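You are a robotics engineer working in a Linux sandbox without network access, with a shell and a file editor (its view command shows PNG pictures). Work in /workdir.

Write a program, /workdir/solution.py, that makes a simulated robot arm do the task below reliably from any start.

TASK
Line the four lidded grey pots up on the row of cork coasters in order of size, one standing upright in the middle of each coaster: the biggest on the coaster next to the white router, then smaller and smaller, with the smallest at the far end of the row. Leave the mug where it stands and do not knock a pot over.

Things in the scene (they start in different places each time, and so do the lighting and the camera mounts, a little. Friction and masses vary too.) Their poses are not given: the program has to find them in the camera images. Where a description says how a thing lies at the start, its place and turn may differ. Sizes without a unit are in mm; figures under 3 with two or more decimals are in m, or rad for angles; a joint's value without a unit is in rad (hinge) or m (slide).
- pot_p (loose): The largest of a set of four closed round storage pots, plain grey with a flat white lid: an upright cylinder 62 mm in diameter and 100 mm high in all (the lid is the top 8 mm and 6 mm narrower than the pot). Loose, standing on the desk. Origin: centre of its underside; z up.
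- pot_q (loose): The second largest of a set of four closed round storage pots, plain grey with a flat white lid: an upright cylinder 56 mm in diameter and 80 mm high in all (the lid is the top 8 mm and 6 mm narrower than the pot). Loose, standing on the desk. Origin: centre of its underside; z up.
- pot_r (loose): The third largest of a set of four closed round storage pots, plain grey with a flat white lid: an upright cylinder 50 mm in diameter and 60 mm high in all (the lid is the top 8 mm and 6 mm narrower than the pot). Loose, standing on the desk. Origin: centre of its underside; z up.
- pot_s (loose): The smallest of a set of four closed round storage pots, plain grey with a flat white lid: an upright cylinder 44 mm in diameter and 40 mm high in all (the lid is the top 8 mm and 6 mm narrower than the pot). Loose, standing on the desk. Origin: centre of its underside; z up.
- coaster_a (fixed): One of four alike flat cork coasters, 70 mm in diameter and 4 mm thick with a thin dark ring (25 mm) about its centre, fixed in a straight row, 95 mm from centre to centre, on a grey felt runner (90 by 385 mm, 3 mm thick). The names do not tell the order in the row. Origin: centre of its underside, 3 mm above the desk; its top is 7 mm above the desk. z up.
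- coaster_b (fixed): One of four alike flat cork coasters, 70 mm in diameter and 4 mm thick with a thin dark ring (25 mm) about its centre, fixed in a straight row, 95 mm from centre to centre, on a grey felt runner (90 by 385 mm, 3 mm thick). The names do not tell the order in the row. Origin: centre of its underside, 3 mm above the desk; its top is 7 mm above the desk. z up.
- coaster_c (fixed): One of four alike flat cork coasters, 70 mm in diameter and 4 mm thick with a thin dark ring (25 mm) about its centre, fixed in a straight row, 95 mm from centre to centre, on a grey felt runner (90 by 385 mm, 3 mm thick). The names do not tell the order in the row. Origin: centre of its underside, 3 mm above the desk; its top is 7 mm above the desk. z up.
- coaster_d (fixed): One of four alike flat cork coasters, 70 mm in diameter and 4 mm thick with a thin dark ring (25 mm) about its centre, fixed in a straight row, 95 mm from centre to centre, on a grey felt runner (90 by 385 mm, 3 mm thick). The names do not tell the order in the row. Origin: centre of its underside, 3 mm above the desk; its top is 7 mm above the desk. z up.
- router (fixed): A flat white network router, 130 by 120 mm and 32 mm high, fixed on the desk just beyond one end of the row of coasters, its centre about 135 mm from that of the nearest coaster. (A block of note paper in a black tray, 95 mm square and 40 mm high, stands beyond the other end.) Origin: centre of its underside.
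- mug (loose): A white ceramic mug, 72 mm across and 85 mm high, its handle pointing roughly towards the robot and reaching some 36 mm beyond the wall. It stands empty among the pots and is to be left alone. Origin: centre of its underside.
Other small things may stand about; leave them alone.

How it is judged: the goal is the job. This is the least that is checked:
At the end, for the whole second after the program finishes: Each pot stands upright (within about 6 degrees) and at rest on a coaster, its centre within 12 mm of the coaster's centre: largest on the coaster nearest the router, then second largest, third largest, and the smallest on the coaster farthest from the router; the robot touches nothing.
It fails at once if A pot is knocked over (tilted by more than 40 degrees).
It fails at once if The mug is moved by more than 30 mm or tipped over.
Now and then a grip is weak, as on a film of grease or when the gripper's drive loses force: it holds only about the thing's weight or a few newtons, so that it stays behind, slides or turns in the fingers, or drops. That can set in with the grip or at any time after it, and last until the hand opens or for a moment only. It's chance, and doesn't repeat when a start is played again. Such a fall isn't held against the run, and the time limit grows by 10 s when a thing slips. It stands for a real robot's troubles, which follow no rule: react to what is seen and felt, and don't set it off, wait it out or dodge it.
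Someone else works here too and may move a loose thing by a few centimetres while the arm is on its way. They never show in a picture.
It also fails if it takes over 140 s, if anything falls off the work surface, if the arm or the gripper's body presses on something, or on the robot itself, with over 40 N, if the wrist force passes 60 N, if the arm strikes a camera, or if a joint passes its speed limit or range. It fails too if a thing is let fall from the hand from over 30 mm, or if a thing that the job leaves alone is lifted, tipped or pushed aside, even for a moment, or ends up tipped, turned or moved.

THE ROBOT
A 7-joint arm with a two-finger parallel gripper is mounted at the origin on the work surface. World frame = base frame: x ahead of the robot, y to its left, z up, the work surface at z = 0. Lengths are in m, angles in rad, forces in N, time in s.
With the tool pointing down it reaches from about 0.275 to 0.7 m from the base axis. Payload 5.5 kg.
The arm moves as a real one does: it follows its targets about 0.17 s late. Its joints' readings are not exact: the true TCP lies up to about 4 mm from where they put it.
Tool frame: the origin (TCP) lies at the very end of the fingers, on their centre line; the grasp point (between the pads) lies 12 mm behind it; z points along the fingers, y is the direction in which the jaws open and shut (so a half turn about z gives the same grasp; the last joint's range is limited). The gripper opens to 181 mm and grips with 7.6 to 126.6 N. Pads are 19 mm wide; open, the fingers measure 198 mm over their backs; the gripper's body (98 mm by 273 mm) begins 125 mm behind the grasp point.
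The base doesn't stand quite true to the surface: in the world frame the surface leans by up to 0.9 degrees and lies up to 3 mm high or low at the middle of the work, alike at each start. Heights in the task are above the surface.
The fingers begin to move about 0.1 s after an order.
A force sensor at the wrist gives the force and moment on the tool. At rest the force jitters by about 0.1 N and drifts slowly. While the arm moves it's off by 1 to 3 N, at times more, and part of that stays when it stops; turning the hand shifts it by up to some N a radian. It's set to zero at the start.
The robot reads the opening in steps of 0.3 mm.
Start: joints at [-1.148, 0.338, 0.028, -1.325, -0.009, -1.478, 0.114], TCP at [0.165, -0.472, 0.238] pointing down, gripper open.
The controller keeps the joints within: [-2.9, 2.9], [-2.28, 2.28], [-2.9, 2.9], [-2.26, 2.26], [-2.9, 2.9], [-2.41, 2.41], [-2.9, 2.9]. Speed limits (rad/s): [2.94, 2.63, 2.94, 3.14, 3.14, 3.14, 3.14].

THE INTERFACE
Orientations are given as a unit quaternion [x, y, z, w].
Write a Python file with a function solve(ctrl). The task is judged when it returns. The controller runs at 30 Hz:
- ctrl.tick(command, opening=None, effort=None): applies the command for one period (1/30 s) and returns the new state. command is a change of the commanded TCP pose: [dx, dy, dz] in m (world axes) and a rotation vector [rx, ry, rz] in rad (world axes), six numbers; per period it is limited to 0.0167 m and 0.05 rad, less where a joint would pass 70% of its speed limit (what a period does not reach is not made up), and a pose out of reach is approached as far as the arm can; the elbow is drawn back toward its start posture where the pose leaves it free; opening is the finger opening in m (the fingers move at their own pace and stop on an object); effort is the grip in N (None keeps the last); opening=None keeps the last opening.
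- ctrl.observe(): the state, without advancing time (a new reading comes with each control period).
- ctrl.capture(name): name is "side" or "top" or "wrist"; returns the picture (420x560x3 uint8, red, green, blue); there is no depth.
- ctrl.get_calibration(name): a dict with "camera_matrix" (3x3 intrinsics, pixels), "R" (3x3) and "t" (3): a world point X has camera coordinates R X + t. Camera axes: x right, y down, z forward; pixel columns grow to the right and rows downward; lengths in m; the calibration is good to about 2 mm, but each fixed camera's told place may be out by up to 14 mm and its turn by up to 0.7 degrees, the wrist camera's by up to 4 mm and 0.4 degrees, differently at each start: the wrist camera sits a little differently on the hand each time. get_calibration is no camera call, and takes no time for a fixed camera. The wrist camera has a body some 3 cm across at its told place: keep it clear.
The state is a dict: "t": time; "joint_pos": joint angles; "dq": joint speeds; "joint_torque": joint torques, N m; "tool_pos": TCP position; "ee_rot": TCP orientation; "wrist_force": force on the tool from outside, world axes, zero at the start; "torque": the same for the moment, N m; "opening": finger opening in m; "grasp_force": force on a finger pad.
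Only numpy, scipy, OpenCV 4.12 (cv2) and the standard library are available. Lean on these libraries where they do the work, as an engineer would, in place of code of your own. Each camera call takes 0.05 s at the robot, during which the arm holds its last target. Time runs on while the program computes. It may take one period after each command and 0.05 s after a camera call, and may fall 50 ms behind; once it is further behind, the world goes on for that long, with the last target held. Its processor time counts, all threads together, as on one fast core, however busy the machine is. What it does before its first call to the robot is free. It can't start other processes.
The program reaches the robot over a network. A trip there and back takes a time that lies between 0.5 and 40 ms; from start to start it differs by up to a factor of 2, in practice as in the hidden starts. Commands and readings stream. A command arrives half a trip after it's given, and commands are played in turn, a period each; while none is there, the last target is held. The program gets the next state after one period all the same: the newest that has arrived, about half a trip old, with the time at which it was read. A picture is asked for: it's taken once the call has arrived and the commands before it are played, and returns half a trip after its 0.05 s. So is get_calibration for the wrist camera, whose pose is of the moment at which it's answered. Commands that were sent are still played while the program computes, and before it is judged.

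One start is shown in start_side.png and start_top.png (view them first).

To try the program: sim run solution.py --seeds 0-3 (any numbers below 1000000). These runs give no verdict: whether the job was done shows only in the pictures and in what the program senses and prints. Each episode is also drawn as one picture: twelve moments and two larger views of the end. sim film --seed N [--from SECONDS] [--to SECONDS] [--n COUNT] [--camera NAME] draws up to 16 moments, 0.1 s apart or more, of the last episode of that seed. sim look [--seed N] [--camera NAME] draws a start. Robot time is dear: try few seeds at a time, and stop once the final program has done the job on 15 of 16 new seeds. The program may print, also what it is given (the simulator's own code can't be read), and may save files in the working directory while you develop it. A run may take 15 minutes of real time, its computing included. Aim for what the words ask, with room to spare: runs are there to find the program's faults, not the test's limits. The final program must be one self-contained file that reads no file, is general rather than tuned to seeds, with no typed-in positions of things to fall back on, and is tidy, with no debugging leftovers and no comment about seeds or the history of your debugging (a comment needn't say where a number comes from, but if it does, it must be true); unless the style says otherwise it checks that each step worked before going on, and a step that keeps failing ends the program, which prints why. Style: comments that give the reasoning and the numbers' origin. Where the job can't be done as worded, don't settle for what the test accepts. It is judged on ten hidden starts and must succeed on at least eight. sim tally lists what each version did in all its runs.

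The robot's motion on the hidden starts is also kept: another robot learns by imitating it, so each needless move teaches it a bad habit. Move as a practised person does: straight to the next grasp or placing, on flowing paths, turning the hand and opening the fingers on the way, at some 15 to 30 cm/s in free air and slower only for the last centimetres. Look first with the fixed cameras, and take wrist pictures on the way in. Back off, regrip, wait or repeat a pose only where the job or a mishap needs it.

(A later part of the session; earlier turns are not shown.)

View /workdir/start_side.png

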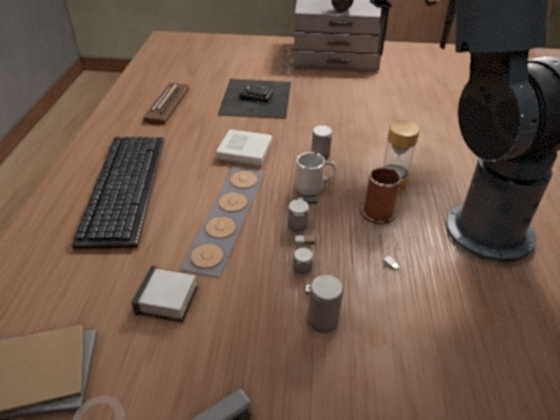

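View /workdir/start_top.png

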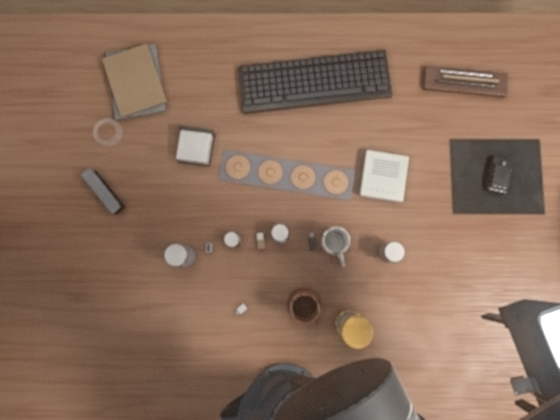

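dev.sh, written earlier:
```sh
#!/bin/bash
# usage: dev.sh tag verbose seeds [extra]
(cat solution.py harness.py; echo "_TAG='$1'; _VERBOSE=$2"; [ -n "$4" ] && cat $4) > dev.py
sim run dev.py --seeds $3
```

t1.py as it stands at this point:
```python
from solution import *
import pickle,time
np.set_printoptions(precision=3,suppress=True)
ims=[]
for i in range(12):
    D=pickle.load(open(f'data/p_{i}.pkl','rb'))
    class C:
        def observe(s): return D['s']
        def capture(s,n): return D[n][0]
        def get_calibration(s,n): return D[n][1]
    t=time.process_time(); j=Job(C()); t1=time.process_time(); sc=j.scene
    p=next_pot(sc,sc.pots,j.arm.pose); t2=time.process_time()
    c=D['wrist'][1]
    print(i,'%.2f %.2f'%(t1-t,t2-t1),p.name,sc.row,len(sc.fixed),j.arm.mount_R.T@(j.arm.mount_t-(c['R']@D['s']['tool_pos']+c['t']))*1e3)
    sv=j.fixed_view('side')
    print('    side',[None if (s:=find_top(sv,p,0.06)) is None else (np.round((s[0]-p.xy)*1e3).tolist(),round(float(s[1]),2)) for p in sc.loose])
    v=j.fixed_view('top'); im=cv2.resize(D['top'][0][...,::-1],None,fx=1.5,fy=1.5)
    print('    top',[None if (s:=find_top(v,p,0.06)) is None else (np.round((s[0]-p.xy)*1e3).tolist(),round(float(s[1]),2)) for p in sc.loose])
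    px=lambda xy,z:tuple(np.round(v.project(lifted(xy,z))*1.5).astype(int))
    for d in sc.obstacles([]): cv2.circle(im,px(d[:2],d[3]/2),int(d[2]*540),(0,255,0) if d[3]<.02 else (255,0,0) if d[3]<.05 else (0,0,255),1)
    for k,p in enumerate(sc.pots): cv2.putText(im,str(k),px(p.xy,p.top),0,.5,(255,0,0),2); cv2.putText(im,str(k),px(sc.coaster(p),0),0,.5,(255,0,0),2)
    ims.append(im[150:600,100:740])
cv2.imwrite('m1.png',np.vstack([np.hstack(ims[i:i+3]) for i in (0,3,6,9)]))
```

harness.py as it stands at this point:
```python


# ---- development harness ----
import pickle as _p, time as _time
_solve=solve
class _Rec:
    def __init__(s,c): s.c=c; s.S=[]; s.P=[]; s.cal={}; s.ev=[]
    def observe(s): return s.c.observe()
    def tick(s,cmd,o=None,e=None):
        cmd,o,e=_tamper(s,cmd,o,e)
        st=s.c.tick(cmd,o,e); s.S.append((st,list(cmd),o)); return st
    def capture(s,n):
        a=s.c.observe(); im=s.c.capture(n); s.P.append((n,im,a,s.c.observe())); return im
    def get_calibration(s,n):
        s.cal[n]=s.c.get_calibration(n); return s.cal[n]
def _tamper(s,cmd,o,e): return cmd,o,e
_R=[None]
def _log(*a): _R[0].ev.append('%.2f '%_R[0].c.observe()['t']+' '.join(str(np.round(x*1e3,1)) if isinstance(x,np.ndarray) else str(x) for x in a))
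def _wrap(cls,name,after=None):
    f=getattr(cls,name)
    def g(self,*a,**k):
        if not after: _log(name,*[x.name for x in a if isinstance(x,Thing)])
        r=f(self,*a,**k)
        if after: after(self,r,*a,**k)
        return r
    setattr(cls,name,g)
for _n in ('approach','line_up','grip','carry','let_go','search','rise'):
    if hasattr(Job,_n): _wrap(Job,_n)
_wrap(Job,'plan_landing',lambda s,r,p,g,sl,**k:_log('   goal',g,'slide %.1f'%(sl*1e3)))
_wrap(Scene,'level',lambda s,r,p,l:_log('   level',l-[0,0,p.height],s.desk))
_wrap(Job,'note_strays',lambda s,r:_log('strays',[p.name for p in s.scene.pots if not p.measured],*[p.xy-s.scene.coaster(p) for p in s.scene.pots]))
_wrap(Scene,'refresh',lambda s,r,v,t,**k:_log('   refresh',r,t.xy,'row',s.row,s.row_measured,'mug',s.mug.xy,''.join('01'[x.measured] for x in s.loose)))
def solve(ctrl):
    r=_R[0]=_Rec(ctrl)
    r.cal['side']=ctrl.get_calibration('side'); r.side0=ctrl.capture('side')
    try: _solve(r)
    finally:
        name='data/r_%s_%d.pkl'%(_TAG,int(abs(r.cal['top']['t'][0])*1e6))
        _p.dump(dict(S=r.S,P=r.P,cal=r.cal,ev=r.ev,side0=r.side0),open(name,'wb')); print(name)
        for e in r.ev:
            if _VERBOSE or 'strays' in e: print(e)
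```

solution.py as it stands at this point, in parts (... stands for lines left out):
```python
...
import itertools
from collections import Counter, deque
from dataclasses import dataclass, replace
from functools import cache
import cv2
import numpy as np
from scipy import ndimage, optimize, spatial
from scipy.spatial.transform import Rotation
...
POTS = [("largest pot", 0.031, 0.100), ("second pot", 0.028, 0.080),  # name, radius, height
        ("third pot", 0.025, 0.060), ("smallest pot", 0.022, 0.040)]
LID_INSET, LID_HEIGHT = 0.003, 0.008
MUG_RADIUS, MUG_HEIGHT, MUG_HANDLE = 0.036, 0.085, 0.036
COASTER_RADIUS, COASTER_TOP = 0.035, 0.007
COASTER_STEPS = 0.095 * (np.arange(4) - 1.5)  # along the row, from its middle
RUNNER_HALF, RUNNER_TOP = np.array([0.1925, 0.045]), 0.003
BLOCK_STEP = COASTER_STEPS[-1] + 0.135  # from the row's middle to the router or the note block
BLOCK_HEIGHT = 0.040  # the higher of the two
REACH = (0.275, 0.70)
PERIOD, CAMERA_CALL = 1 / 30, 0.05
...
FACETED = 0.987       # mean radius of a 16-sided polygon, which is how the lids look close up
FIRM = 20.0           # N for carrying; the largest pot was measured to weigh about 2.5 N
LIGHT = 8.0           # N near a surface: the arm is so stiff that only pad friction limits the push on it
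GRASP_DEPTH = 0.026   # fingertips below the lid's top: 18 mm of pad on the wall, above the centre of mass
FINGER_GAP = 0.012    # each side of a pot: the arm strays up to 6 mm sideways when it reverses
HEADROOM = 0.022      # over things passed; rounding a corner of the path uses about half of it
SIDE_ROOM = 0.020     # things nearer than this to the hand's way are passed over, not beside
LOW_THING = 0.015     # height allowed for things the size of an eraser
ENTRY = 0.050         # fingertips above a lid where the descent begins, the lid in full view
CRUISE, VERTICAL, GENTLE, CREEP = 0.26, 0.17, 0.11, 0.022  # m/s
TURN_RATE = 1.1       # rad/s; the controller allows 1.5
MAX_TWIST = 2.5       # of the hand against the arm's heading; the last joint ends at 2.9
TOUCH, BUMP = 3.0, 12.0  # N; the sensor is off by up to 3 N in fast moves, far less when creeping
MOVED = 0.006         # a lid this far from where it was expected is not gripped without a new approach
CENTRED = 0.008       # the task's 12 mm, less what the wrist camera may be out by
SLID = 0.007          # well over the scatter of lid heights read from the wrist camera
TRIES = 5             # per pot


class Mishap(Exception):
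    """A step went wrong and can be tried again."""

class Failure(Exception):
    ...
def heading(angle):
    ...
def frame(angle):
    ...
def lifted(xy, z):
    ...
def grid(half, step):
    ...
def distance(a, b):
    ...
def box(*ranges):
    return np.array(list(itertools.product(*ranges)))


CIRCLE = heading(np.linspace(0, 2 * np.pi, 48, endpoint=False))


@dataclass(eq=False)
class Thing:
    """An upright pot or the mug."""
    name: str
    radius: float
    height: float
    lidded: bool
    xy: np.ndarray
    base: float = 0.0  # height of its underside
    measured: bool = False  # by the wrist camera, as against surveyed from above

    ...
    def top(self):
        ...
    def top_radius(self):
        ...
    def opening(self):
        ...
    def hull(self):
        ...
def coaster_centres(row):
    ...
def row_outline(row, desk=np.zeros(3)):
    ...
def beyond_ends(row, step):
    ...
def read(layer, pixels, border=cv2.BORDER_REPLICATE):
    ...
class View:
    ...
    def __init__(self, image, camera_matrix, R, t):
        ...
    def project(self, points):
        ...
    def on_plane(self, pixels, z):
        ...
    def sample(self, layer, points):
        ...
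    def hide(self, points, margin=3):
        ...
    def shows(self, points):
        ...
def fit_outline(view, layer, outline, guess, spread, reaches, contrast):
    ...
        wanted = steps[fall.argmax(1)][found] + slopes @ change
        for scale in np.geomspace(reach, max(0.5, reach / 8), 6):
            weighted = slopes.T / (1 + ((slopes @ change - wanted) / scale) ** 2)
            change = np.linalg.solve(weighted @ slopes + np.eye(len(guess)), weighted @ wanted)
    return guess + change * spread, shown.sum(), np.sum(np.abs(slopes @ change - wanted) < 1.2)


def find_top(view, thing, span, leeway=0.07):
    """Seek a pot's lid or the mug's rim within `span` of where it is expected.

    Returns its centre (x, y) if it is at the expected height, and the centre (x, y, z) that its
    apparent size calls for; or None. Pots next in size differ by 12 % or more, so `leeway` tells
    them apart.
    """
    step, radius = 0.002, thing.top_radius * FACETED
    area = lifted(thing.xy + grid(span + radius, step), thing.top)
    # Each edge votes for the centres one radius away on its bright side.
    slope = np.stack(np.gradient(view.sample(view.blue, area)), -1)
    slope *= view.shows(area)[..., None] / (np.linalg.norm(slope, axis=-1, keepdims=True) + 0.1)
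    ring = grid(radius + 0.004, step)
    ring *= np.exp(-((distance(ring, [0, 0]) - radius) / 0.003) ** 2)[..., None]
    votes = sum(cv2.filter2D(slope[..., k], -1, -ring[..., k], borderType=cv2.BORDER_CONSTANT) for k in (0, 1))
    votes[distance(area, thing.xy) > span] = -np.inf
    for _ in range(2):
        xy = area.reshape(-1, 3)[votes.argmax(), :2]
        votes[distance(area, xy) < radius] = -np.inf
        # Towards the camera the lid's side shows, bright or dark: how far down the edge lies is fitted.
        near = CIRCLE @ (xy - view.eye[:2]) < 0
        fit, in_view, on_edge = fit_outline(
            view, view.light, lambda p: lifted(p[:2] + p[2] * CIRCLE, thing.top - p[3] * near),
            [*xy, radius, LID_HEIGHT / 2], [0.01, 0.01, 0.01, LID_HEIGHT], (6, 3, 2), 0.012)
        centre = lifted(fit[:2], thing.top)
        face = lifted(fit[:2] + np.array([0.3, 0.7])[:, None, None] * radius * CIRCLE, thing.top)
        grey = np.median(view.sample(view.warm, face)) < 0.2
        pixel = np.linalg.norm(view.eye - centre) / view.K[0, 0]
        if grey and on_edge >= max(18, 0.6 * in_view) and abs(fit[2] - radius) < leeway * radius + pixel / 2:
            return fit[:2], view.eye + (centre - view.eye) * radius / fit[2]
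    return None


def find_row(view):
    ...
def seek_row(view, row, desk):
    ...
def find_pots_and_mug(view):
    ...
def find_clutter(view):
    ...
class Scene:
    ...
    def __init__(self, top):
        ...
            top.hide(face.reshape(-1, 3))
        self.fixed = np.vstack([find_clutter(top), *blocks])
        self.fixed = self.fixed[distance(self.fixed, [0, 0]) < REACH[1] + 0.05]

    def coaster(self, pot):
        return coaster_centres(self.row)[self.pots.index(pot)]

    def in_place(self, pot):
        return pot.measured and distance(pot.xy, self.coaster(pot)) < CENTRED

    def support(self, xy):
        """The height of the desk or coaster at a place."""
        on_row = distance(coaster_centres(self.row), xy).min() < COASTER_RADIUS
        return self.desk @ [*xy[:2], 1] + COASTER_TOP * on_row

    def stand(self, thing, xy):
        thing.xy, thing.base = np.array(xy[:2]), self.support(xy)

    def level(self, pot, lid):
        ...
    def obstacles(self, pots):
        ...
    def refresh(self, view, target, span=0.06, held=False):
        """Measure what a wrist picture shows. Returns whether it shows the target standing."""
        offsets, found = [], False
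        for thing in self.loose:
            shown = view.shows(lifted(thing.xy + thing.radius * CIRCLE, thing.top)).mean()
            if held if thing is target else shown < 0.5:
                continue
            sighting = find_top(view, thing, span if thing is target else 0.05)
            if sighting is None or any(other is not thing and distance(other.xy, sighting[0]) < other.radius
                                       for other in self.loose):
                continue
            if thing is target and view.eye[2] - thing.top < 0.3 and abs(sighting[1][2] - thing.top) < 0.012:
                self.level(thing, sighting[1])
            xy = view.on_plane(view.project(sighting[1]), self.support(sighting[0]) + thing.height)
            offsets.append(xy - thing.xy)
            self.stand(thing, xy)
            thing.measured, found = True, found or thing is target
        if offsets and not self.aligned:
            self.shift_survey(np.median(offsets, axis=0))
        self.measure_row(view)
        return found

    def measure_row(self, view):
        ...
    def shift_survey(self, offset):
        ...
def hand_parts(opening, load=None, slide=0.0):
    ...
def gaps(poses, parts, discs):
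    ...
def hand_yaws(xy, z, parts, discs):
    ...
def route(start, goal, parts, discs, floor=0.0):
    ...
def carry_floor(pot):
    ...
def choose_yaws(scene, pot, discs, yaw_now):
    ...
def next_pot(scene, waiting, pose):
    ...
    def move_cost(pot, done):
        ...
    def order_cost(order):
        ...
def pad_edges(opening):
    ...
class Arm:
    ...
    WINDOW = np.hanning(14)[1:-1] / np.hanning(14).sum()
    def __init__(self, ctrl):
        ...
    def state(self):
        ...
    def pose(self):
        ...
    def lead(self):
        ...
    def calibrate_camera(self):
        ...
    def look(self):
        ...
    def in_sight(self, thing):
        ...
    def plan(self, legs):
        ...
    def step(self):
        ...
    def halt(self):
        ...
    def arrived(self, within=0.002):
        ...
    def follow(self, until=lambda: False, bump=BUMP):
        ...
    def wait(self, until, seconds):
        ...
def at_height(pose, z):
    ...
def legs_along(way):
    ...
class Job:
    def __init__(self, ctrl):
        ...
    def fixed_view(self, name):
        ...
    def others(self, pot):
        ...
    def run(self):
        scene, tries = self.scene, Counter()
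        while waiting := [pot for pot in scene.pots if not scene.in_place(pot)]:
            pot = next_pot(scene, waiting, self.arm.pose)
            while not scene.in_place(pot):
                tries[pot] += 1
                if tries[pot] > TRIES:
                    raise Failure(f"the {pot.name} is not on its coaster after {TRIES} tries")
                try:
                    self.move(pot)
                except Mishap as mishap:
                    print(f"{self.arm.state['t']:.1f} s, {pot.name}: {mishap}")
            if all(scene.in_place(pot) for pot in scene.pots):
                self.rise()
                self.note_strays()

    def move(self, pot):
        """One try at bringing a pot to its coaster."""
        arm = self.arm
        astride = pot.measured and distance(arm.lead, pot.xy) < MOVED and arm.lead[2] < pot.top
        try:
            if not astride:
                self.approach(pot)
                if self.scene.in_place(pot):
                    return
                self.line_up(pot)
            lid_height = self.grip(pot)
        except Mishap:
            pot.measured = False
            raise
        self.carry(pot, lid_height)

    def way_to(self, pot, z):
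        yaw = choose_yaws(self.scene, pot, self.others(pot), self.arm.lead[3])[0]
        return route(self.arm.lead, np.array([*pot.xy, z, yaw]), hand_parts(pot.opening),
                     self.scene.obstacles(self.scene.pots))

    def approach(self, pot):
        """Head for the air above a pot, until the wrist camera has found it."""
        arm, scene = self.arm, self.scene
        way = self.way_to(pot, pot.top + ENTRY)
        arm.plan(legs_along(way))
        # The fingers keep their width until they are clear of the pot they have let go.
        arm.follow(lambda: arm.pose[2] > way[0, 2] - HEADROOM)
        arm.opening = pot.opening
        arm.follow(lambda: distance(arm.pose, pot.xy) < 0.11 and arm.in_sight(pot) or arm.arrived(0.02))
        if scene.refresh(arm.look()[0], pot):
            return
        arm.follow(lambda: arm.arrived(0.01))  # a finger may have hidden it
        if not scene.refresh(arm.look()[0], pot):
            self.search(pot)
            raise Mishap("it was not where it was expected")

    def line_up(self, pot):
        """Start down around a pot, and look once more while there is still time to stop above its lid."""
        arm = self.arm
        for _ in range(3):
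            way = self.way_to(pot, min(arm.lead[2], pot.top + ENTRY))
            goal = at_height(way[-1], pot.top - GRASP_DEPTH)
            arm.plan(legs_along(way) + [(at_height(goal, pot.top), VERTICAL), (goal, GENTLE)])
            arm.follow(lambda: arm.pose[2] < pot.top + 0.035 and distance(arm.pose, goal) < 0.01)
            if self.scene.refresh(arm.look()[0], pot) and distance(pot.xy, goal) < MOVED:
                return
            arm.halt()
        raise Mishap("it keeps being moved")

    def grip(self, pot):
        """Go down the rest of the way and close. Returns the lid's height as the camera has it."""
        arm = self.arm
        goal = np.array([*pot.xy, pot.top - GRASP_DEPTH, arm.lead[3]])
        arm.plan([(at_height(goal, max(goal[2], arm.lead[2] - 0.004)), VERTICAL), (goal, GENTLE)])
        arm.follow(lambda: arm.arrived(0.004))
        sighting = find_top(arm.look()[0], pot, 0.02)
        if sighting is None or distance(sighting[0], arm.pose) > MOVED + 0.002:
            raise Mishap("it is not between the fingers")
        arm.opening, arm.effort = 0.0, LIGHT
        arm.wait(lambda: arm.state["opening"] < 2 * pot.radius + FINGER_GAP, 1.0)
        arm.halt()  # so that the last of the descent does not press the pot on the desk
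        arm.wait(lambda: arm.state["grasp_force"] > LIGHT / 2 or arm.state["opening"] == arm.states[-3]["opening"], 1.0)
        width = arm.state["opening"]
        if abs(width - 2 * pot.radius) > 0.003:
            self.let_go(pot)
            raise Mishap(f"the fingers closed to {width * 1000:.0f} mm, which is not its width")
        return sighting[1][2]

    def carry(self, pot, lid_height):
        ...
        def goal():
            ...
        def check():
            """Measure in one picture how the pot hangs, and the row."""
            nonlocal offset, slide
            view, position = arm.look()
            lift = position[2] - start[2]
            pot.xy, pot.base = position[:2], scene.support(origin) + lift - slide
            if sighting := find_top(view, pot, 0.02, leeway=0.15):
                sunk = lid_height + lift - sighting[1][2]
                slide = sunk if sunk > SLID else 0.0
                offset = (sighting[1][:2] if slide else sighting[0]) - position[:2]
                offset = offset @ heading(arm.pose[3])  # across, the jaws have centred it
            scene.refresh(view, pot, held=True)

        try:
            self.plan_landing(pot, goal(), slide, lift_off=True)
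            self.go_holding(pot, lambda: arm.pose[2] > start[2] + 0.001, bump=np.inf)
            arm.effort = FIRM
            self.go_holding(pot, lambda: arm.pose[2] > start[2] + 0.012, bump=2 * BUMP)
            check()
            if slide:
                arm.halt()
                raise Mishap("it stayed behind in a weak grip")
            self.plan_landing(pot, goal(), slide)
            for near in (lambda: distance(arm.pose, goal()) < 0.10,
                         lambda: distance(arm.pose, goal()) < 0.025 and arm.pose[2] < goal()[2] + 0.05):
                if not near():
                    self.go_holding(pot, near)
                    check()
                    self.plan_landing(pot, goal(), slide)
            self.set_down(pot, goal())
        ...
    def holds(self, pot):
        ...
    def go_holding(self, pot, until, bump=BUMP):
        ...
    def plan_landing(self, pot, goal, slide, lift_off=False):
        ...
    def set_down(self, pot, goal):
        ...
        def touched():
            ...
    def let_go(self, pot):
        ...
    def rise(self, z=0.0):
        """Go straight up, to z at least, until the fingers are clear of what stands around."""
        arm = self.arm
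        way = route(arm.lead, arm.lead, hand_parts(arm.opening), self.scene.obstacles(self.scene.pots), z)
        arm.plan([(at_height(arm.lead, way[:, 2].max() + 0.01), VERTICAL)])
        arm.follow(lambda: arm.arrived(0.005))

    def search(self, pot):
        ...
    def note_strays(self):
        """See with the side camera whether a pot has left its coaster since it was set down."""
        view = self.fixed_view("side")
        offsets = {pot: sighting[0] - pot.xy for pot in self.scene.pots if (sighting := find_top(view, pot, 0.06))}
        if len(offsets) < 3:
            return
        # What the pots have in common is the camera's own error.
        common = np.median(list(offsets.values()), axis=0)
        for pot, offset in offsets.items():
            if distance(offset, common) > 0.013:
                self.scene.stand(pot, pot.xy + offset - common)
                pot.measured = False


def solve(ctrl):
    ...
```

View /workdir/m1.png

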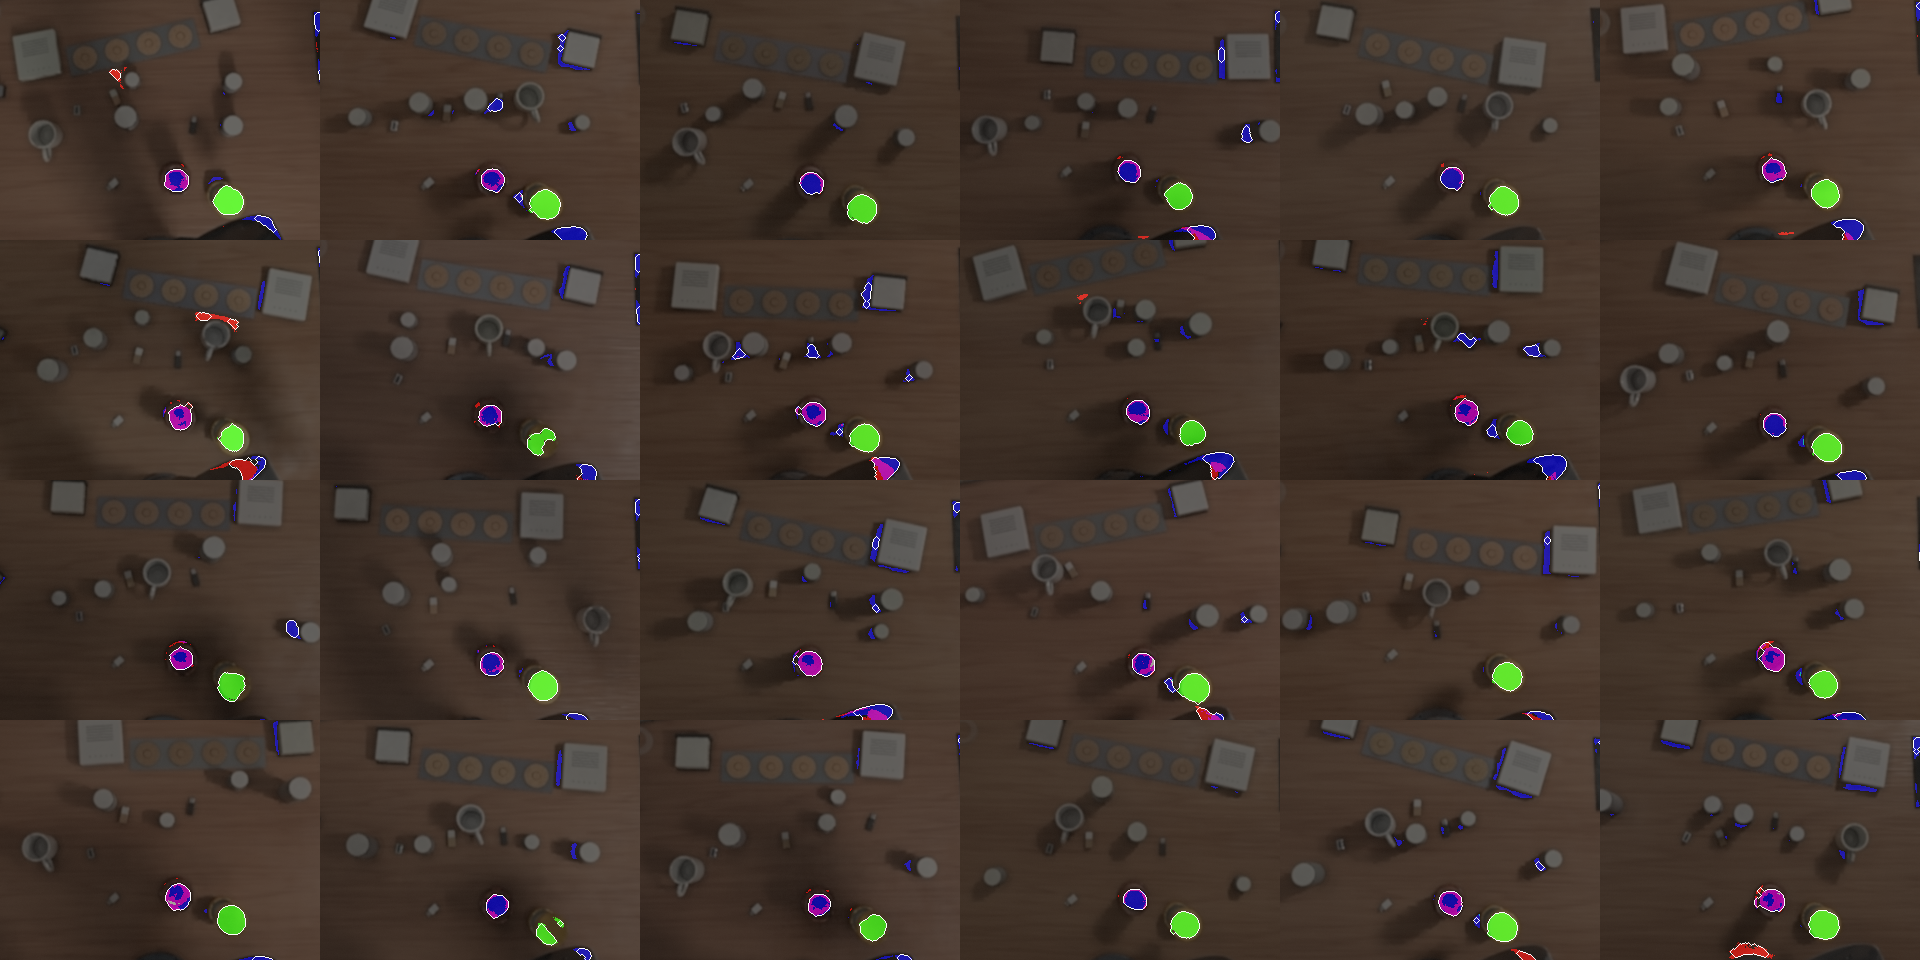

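```bash
cd /workdir; cat > plot.py <<'E'
import pickle,sys,numpy as np,cv2
from scipy.spatial.transform import Rotation
out=[]
for f in sys.argv[1:]:
    D=pickle.load(open(f,'rb')); S=[s for s,_,_ in D['S']]
    t=np.array([s['t'] for s in S]); P=np.array([s['tool_pos'] for s in S]); v=np.linalg.norm(np.gradient(P,t,axis=0),axis=1)
    yaw=np.unwrap([np.arctan2(*Rotation.from_quat(s['ee_rot']).apply([1,0,0])[1::-1]) for s in S])
    im=np.full((480,1900,3),255,np.uint8); k=1400/max(t[-1],26)
    def line(y,c): cv2.polylines(im,[np.column_stack([t*k,470-y]).astype(np.int32)],False,c,1,cv2.LINE_AA)
    for g in range(0,460,75): cv2.line(im,(0,470-g),(1400,470-g),(225,225,225))
    for g in range(0,int(t[-1])+1,2): cv2.putText(im,str(g),(int(g*k),12),0,.4,(0,0,0))
    line(v*1500,(0,0,255)); line(P[:,2]*1500,(255,0,0)); line(np.array([s['opening'] for s in S])*1500,(0,160,0)); line(np.array([np.linalg.norm(s['wrist_force']) for s in S])*7.5,(0,0,0)); line(420+yaw*50+60,(200,0,200))
    for p in D['P']: cv2.circle(im,(int(p[2]['t']*k),475),3,(0,120,255),-1)
    cv2.polylines(im,[np.column_stack([1650-P[:,1]*500,480-P[:,0]*500-50]).astype(np.int32)],False,(0,0,0),1,cv2.LINE_AA)
    cv2.polylines(im,[np.column_stack([1650-P[:,1]*500,475-P[:,2]*500]).astype(np.int32)],False,(255,0,0),1,cv2.LINE_AA)
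    out.append(im)
cv2.imwrite('m2.png',np.vstack(out))
E
python3 plot.py data/r_b_*.pkl; python3 - <<'E'
import pickle,cv2,numpy as np
D=pickle.load(open('data/r_b_19286.pkl','rb'));E=pickle.load(open('data/r_b_8444.pkl','rb'))
cv2.imwrite('m3.png',np.hstack([cv2.resize(p[1][60:330,140:400,::-1],None,fx=2.4,fy=2.4,interpolation=cv2.INTER_CUBIC) for p in D['P']+E['P'] if p[0]=='side']))
E
sed -i 's/,round(float(s\[1\]),2))/,)/g' t1.py; python3 t1.py | grep side
```

View /workdir/m2.png

View /workdir/m3.png

View /workdir/m1.png

```text
    side [([8.0, -10.0],), ([6.0, -17.0],), ([7.0, -18.0],), ([7.0, -12.0],), ([10.0, -7.0],)]
    side [([5.0, 21.0],), ([5.0, 21.0],), ([9.0, 26.0],), ([2.0, 18.0],), ([4.0, 21.0],)]
    side [([1.0, 12.0],), ([-2.0, -5.0],), ([1.0, 17.0],), ([-3.0, -7.0],), ([-0.0, 0.0],)]
    side [([-9.0, 19.0],), ([-12.0, 17.0],), ([-13.0, 14.0],), ([-8.0, 19.0],), ([-9.0, 16.0],)]
    side [([15.0, 9.0],), ([14.0, 12.0],), ([9.0, 11.0],), None, ([7.0, 11.0],)]
    side [([1.0, 7.0],), ([4.0, 7.0],), ([5.0, 10.0],), ([-3.0, 11.0],), ([6.0, 2.0],)]
    side [([1.0, 10.0],), ([5.0, 14.0],), ([-1.0, 8.0],), ([6.0, 19.0],), ([6.0, 21.0],)]
    side [([8.0, 7.0],), ([8.0, 4.0],), ([7.0, 17.0],), None, ([8.0, 11.0],)]
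    side [([-9.0, -16.0],), ([-7.0, -10.0],), ([-8.0, -5.0],), ([-8.0, -3.0],), None]
    side [([5.0, 22.0],), ([2.0, 23.0],), ([0.0, 23.0],), ([0.0, 23.0],), ([-0.0, 24.0],)]
    side [([-10.0, 29.0],), ([-7.0, 30.0],), ([-2.0, 36.0],), ([-6.0, 33.0],), ([-10.0, 24.0],)]
    side [([29.0, -1.0],), ([31.0, -13.0],), ([31.0, -9.0],), ([29.0, 2.0],), ([30.0, -8.0],)]
```

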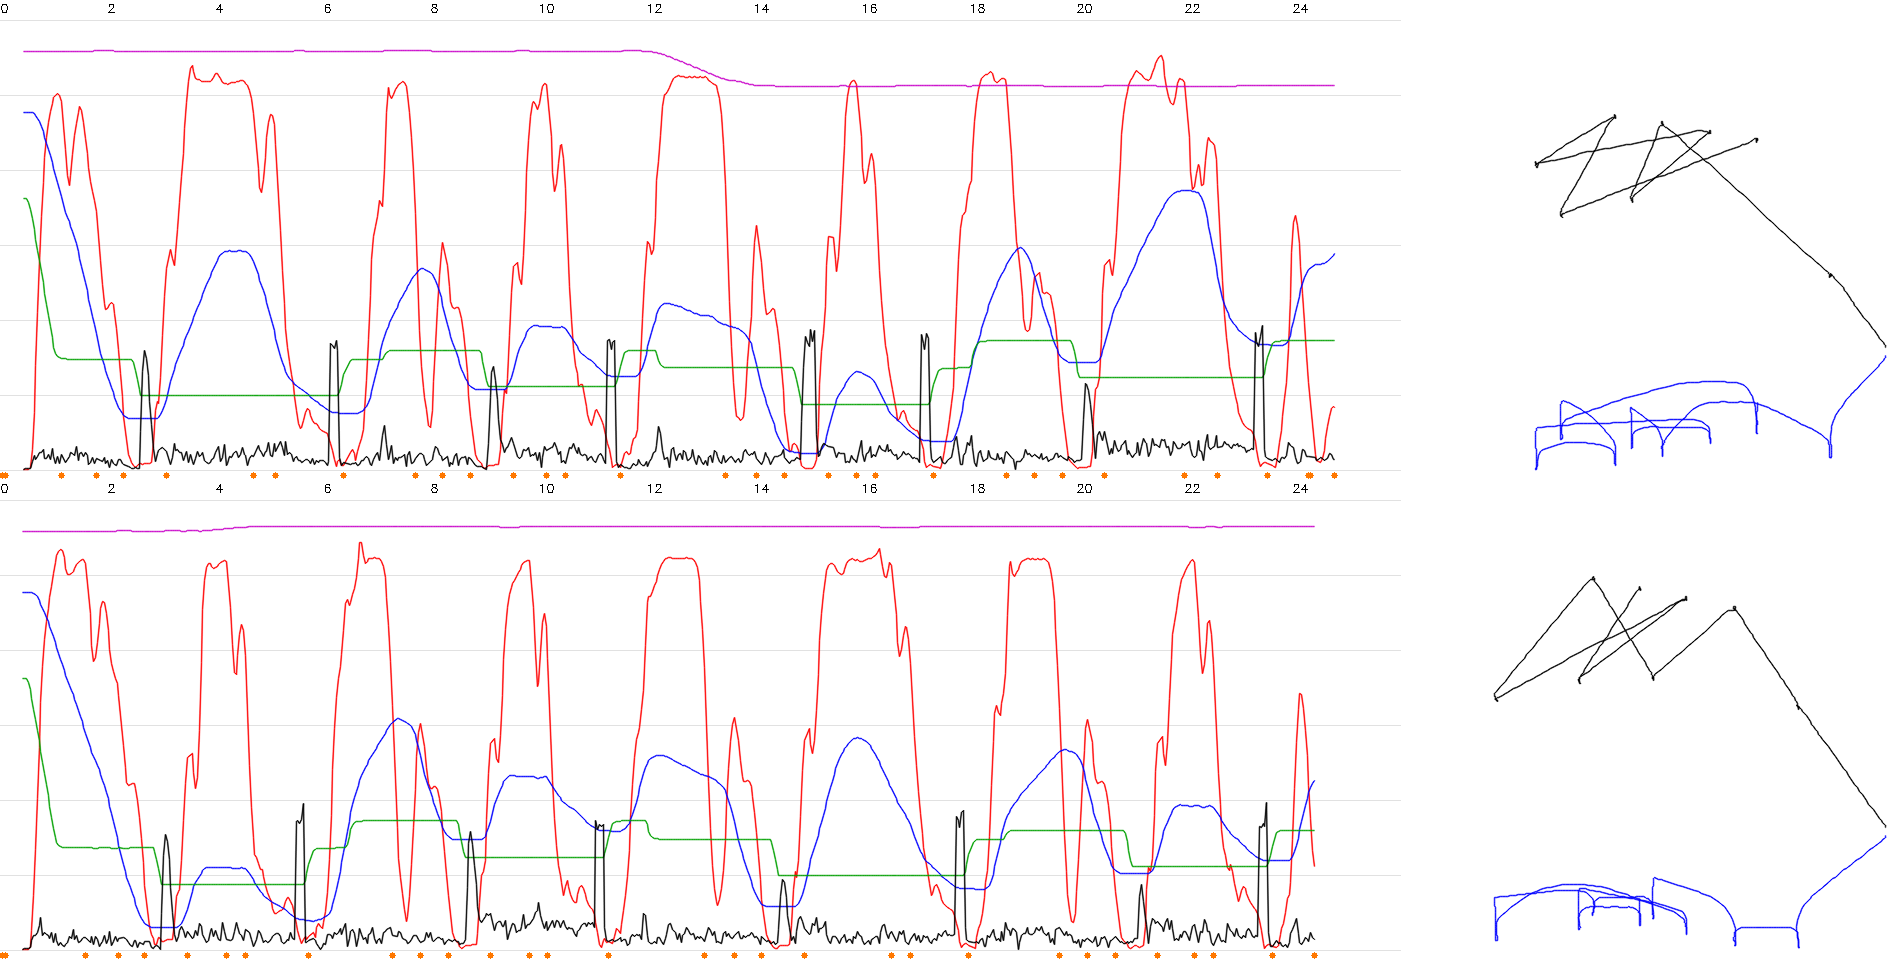

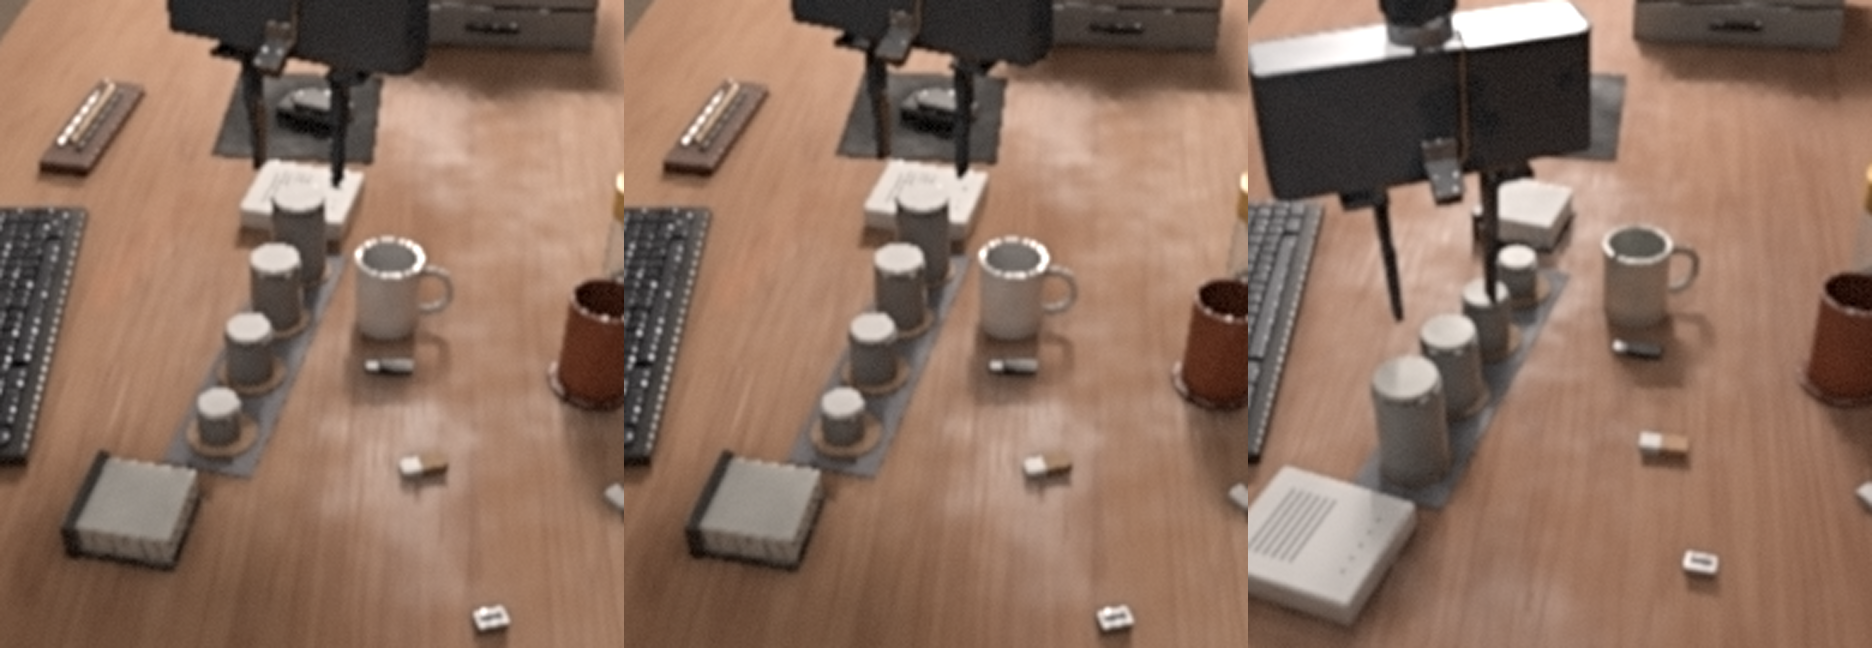

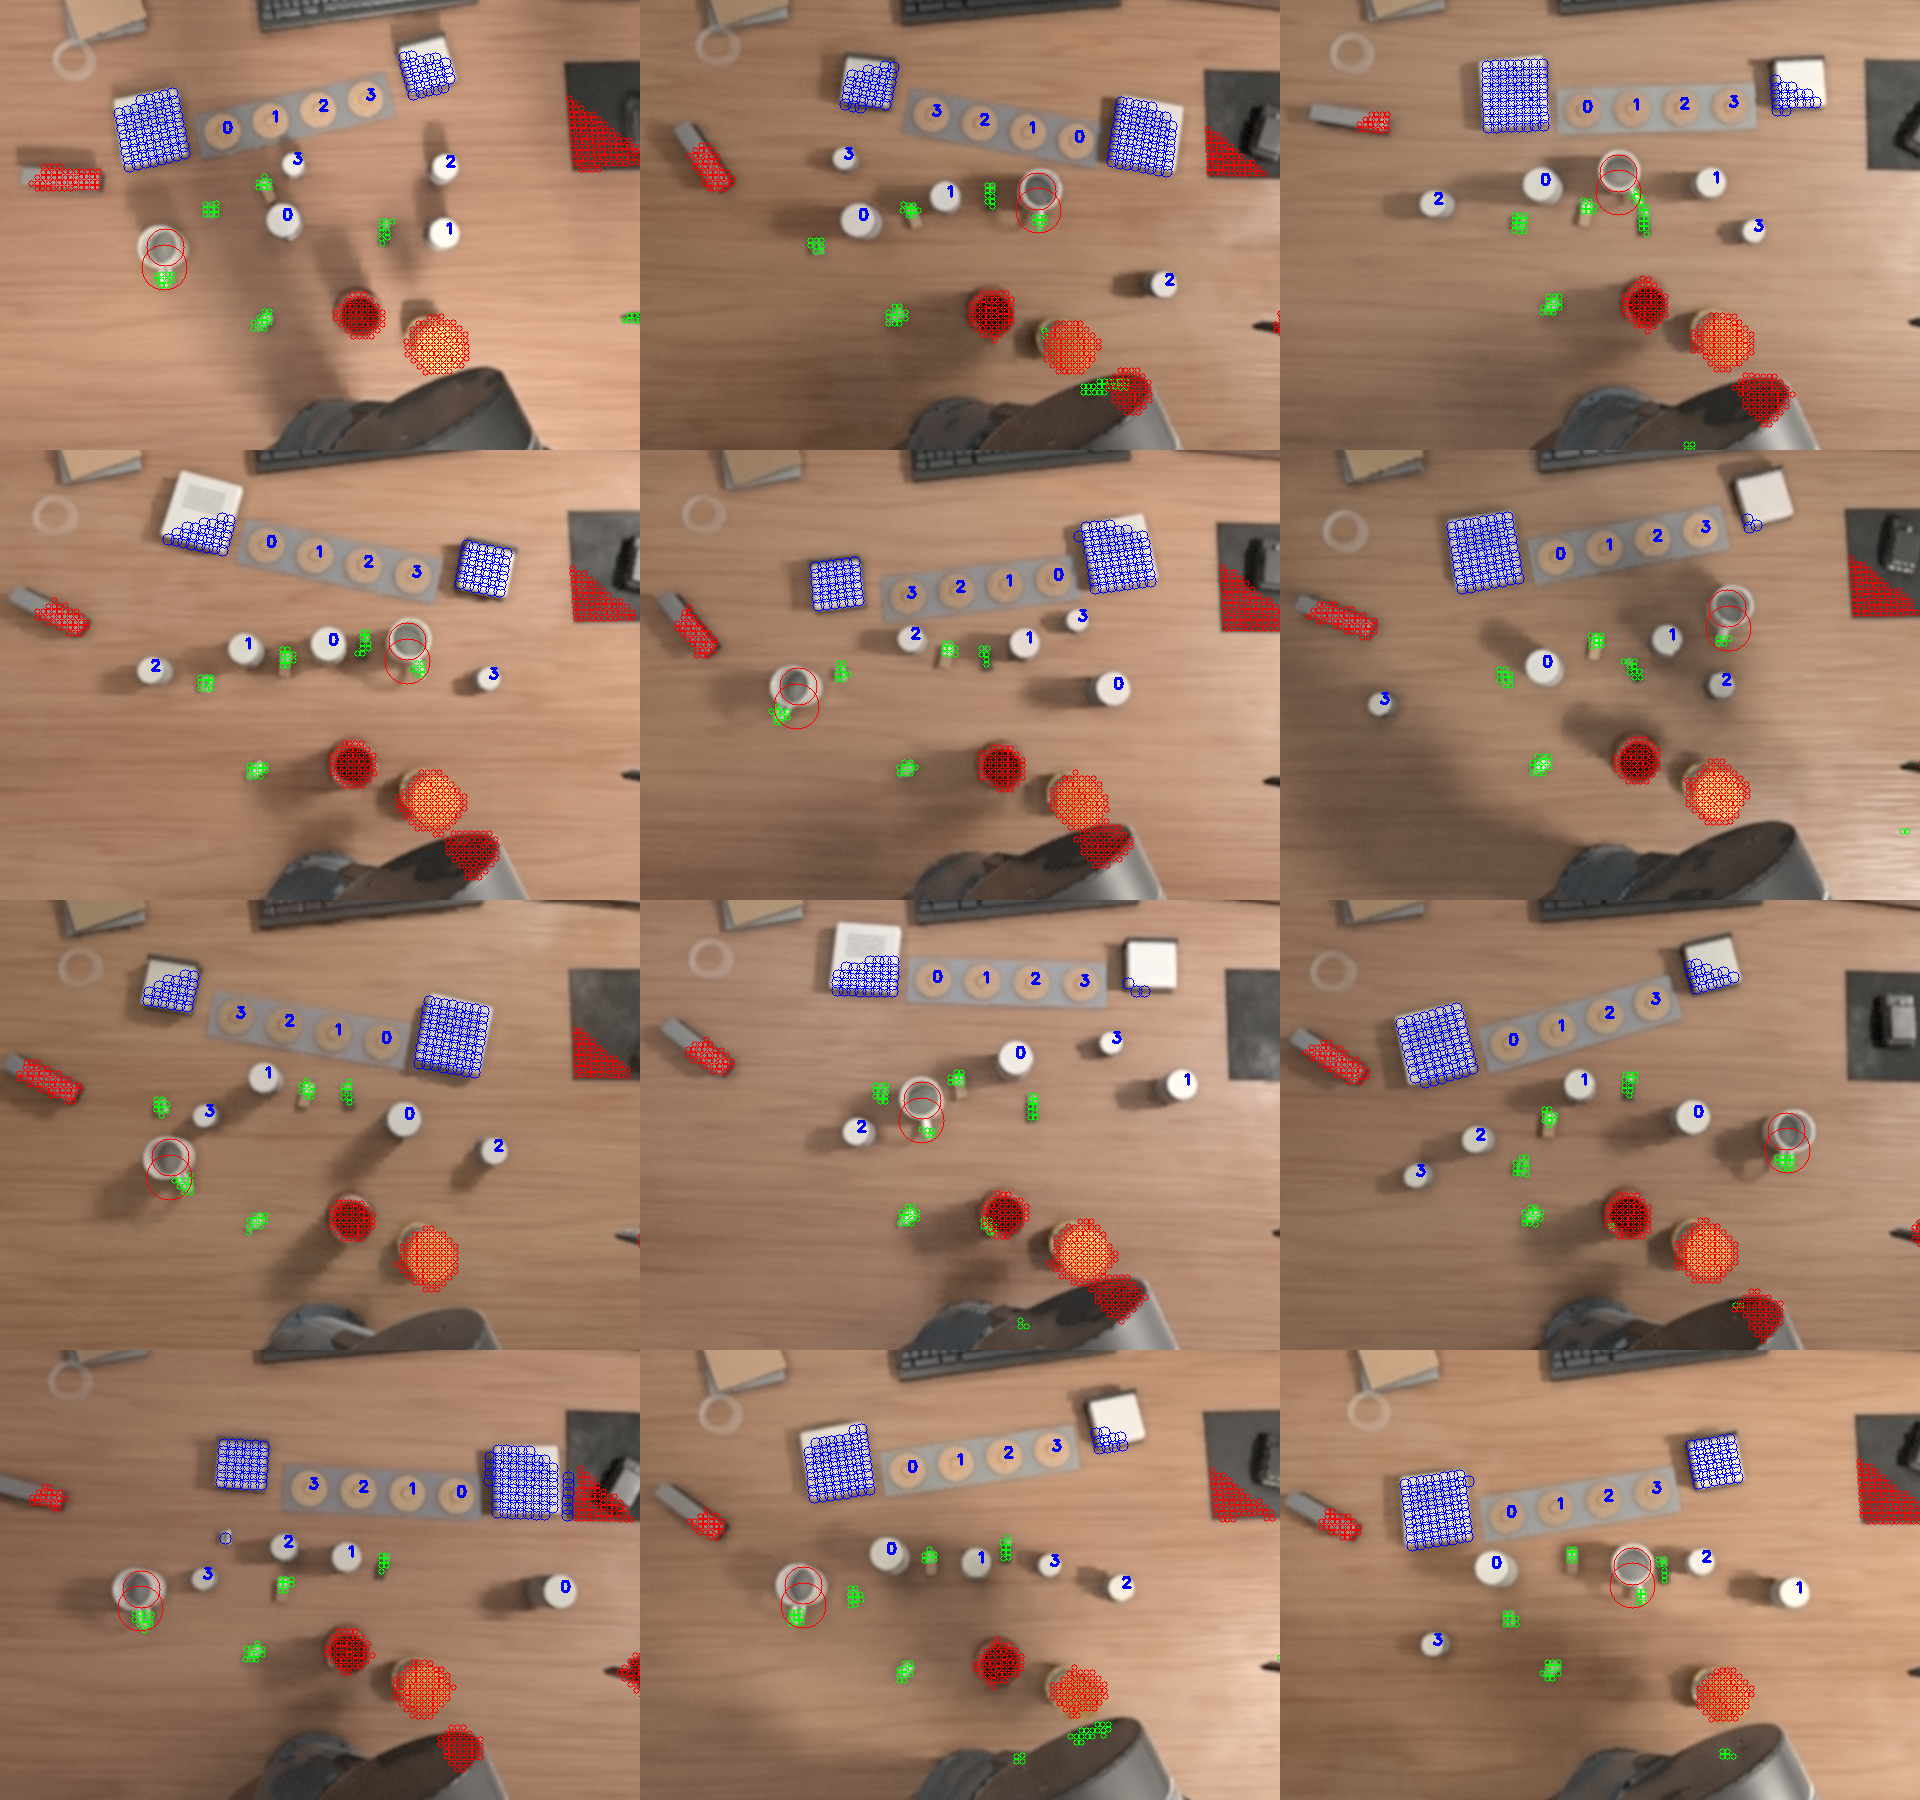

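```bash
cd /workdir; cat > ed.py <<'E'
class Ed:
    def __init__(s,f='solution.py'): s.f=f; s.s=open(f).read()
    def rep(s,a,b):
        assert s.s.count(a)==1,(s.s.count(a),a)
        s.s=s.s.replace(a,b)
    def between(s,a,b,new):
        i=s.s.index(a); j=s.s.index(b,i); s.s=s.s[:i]+new+s.s[j:]
    def save(s): open(s.f,'w').write(s.s)
E
python3 - <<'E'
from ed import Ed
e=Ed(); rep,between=e.rep,e.between
rep("ENTRY = 0.050 ","ENTRY = 0.045 ")
rep("as against surveyed from above\n","as against seen from afar\n    placed: bool = False    # seen by the wrist camera in the middle of its coaster\n")
between("    def in_place","    def support","")
rep("def find_top(view, thing, span, leeway=0.07):","def find_top(view, thing, span, leeway=0.07, share=0.6):")
rep("on_edge >= max(18, 0.6 * in_view) and abs","on_edge >= max(18, share * in_view) and abs")
rep("""    apparent size calls for; or None. Pots next in size differ by 12 % or more, so `leeway` tells
    them apart.
""","""    apparent size calls for; or None. Pots next in size differ by 12 % or more, so `leeway` tells
    them apart. `share` of the outline that is in view must lie on an edge.
""")
rep('''            offsets.append(xy - thing.xy)
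            self.stand(thing, xy)
            thing.measured, found = True, found or thing is target
''','''            if thing is target or not thing.placed or distance(xy, thing.xy) > STRAYED:
                offsets.append(xy - thing.xy)
                self.stand(thing, xy)
                thing.measured, found = True, found or thing is target
''')
rep('''        self.measure_row(view)
        return found
''','''        self.measure_row(view)
        target.placed = found and self.row_measured and distance(target.xy, self.coaster(target)) < CENTRED
        return found
''')
rep("thing.xy, thing.base = np.array(xy[:2]), self.support(xy)","thing.xy, thing.base, thing.placed = np.array(xy[:2]), self.support(xy), False")
rep("SLID = 0.007 ","STRAYED = 0.013       # a placed pot seen this far off, from a distance, is looked at again\nSLID = 0.007 ")
e.s=e.s.replace("self.scene.in_place(pot)","pot.placed").replace("scene.in_place(pot)","pot.placed")
between("    def move(self","    def grip(self",'''    def move(self, pot):
        """One try at bringing a pot to its coaster."""
        arm = self.arm
        astride = pot.measured and distance(arm.lead, pot.xy) < MOVED and arm.lead[2] < pot.top
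        try:
            if not astride:
                self.approach(pot)
            if pot.placed:
                return
            lid_height = self.grip(pot)
        except Mishap:
            pot.measured = False
            raise
        self.carry(pot, lid_height)

    def head_for(self, pot, entry, last):
        """Plan the way to `entry` above a pot's lid and straight down to `last` above it."""
        arm = self.arm
        yaw = choose_yaws(self.scene, pot, self.others(pot), arm.lead[3])[0]
        way = route(arm.lead, np.array([*pot.xy, pot.top + entry, yaw]), hand_parts(pot.opening),
                    self.scene.obstacles(self.scene.pots))
        arm.plan(legs_along(way) + [(at_height(way[-1], pot.top + max(last, 0)), VERTICAL),
                                    (at_height(way[-1], pot.top + last), GENTLE)])
        return way

    def approach(self, pot):
        """Bring the open fingers in line above a pot, still moving, with a fresh sight of it."""
        arm, scene = self.arm, self.scene
        way = self.head_for(pot, ENTRY, HEADROOM)  # no lower until the pot has been seen
        # The fingers keep their width until they are clear of the pot they have let go.
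        arm.follow(lambda: arm.pose[2] > way[0, 2] - HEADROOM)
        arm.opening = pot.opening
        arm.follow(lambda: distance(arm.pose, way[-1]) < (0.11 if arm.in_sight(pot) else 0.03))
        if not scene.refresh(arm.look()[0], pot):
            arm.follow(lambda: distance(arm.pose, way[-1]) < 0.01)  # a finger may have hidden it
            if not scene.refresh(arm.look()[0], pot):
                self.search(pot)
        for _ in range(3):
            if pot.placed:
                return
            close = np.linalg.norm(arm.pose[:3] - [*pot.xy, pot.top + ENTRY]) < 0.04
            way = self.head_for(pot, min(arm.lead[2] - pot.top, ENTRY), -GRASP_DEPTH)
            arm.follow(lambda: arm.pose[2] < pot.top + 0.035 and distance(arm.pose, way[-1]) < 0.01)
            # After a sight from afar, look again while there is still time to stop above the lid.
            if close or scene.refresh(arm.look()[0], pot) and distance(pot.xy, way[-1]) < MOVED:
                return
            arm.halt()
            if not scene.refresh(arm.look()[0], pot):
                self.search(pot)
        raise Mishap("it keeps being moved")

''')
between("            for near in (lambda","            self.set_down(pot, goal())",'''            # One look close above the coaster; before it another, if the row has yet to be measured.
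            for near, above in [(0.10, np.inf)] * (not scene.row_measured) + [(0.03, 0.05)]:
                self.go_holding(pot, lambda: distance(arm.pose, goal()) < near and arm.pose[2] < goal()[2] + above)
                check()
                self.plan_landing(pot, goal(), slide)
''')
rep("        arm.plan([(at_height(arm.lead, way[:, 2].max() + 0.01), VERTICAL)])","        arm.plan([(at_height(arm.lead, way[:, 2].max()), VERTICAL)])")
between("        offsets = {pot: sighting[0] - pot.xy","        if len(offsets) < 3",'''        # A strict share of edges, for a lid may stand out poorly against the white router.
        offsets = {pot: sighting[0] - pot.xy for pot in self.scene.pots
                   if (sighting := find_top(view, pot, 0.06, share=0.85))}
''')
rep("common) > 0.013:","common) > STRAYED:")
e.save()
h=Ed('harness.py'); h.s=h.s.replace("_wrap(Job,'note_strays'","_wrap(Job,'note_strays'"); h.save()
E
python3 - <<'E'
from solution import *
import pickle
D=pickle.load(open('data/r_b_19286.pkl','rb'))
row=np.array([.6035,-.0732,1.4076])
for p in D['P']:
  if p[0]=='side':
    v=View(p[1],**D['cal']['side'])
    for sh in (.6,.75,.85,.95): print(sh,[None if (s:=find_top(v,Thing(*P,True,c,.007),.06,share=sh)) is None else np.round((s[0]-c)*1e3) for P,c in zip(POTS,coaster_centres(row))])
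E
./dev.sh c 0 3-10
```

```text
0.6 [array([  6., -22.]), array([13., 23.]), array([13., 24.]), array([13., 23.])]
0.75 [None, array([13., 23.]), array([13., 24.]), array([13., 23.])]
0.85 [None, array([13., 23.]), array([13., 24.]), array([13., 23.])]
0.95 [None, array([13., 23.]), array([13., 24.]), array([13., 23.])]
0.6 [None, array([13., 23.]), array([13., 24.]), array([13., 23.])]
0.75 [None, array([13., 23.]), array([13., 24.]), array([13., 23.])]
0.85 [None, array([13., 23.]), array([13., 24.]), array([13., 23.])]
0.95 [None, array([13., 23.]), array([13., 24.]), array([13., 23.])]
seed 3: stopped at 4.08 s: the force at the wrist passed 60 N (4.08 s, 0.21 s of it while the program computed)
  peaks (forces smoothed over 0.04 s; joint_speed as a share of its limit): {'wrist_N': 71.02, 'joint_speed': 0.19}
  printed:
    3.9 s, smallest pot: it stayed behind in a weak grip
    4.1 s, smallest pot: the hand bumped into something
    data/r_c_6114.pkl
seed 4: ran (23.29 s, 0.33 s of it while the program computed)
  peaks (forces smoothed over 0.04 s; joint_speed as a share of its limit): {'wrist_N': 15.78, 'joint_speed': 0.37}
  printed:
    All four pots stand on their coasters.
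    data/r_c_3404.pkl
    21.93 strays [] [-0.  -3.6] [0.1 0.6] [-0.3  0.6] [-1.4 -3.2]
seed 5: stopped at 9.78 s: the force at the wrist passed 60 N (9.78 s, 0.28 s of it while the program computed)
  peaks (forces smoothed over 0.04 s; joint_speed as a share of its limit): {'wrist_N': 61.93, 'joint_speed': 0.28}
  printed:
    9.6 s, second pot: it stayed behind in a weak grip
    data/r_c_1168.pkl
seed 6: ran (23.36 s, 0.34 s of it while the program computed)
  peaks (forces smoothed over 0.04 s; joint_speed as a share of its limit): {'wrist_N': 17.06, 'joint_speed': 0.26}
  printed:
    All four pots stand on their coasters.
    data/r_c_27204.pkl
    21.98 strays [] [0.6 0.2] [0.7 1.7] [2.4 1.6] [3.5 3.9]
seed 7: ran (27.68 s, 0.35 s of it while the program computed)
  peaks (forces smoothed over 0.04 s; joint_speed as a share of its limit): {'wrist_N': 57.09, 'joint_speed': 0.31}
  printed:
    21.3 s, smallest pot: it stayed behind in a weak grip
    21.5 s, smallest pot: the hand bumped into something
    21.6 s, smallest pot: the hand bumped into something
    All four pots stand on their coasters.
    data/r_c_8319.pkl
    26.31 strays [] [3.1 3.5] [2.1 1.5] [1.8 2.6] [ 1.6 -0.3]
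seed 8: ran (25.97 s, 0.34 s of it while the program computed)
  peaks (forces smoothed over 0.04 s; joint_speed as a share of its limit): {'wrist_N': 17.08, 'joint_speed': 0.25}; upsets: ['pot_p was moved 16 mm at 2.0 s']
  printed:
    All four pots stand on their coasters.
    data/r_c_37529.pkl
    24.62 strays [] [-0.3  1.9] [5.2 4.3] [0.6 2.1] [0.5 0.5]
seed 9: ran (24.41 s, 0.28 s of it while the program computed)
  peaks (forces smoothed over 0.04 s; joint_speed as a share of its limit): {'wrist_N': 17.15, 'joint_speed': 0.32}; upsets: ['pot_p was moved 22 mm at 13.8 s']
  printed:
    All four pots stand on their coasters.
    data/r_c_11612.pkl
    23.11 strays [] [1.5 0.6] [4.5 0.7] [ 2.3 -2.3] [ 3.3 -1.9]
seed 10: ran (23.37 s, 0.33 s of it while the program computed)
  peaks (forces smoothed over 0.04 s; joint_speed as a share of its limit): {'wrist_N': 16.81, 'joint_speed': 0.23}
  printed:
    All four pots stand on their coasters.
    data/r_c_27406.pkl
    22.01 strays [] [-2.  -3.3] [-0.5  0.4] [0.2 1.3] [0.8 1.4]
seed 3 drawn, picture: /workdir/pics/film_26_3.png
seed 4 drawn, picture: /workdir/pics/film_26_4.png
seed 5 drawn, picture: /workdir/pics/film_26_5.png
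seed 6 drawn, picture: /workdir/pics/film_26_6.png
seed 7 drawn, picture: /workdir/pics/film_26_7.png
seed 8 drawn, picture: /workdir/pics/film_26_8.png
seed 9 drawn, picture: /workdir/pics/film_26_9.png
seed 10 drawn, picture: /workdir/pics/film_26_10.png
8 run
```

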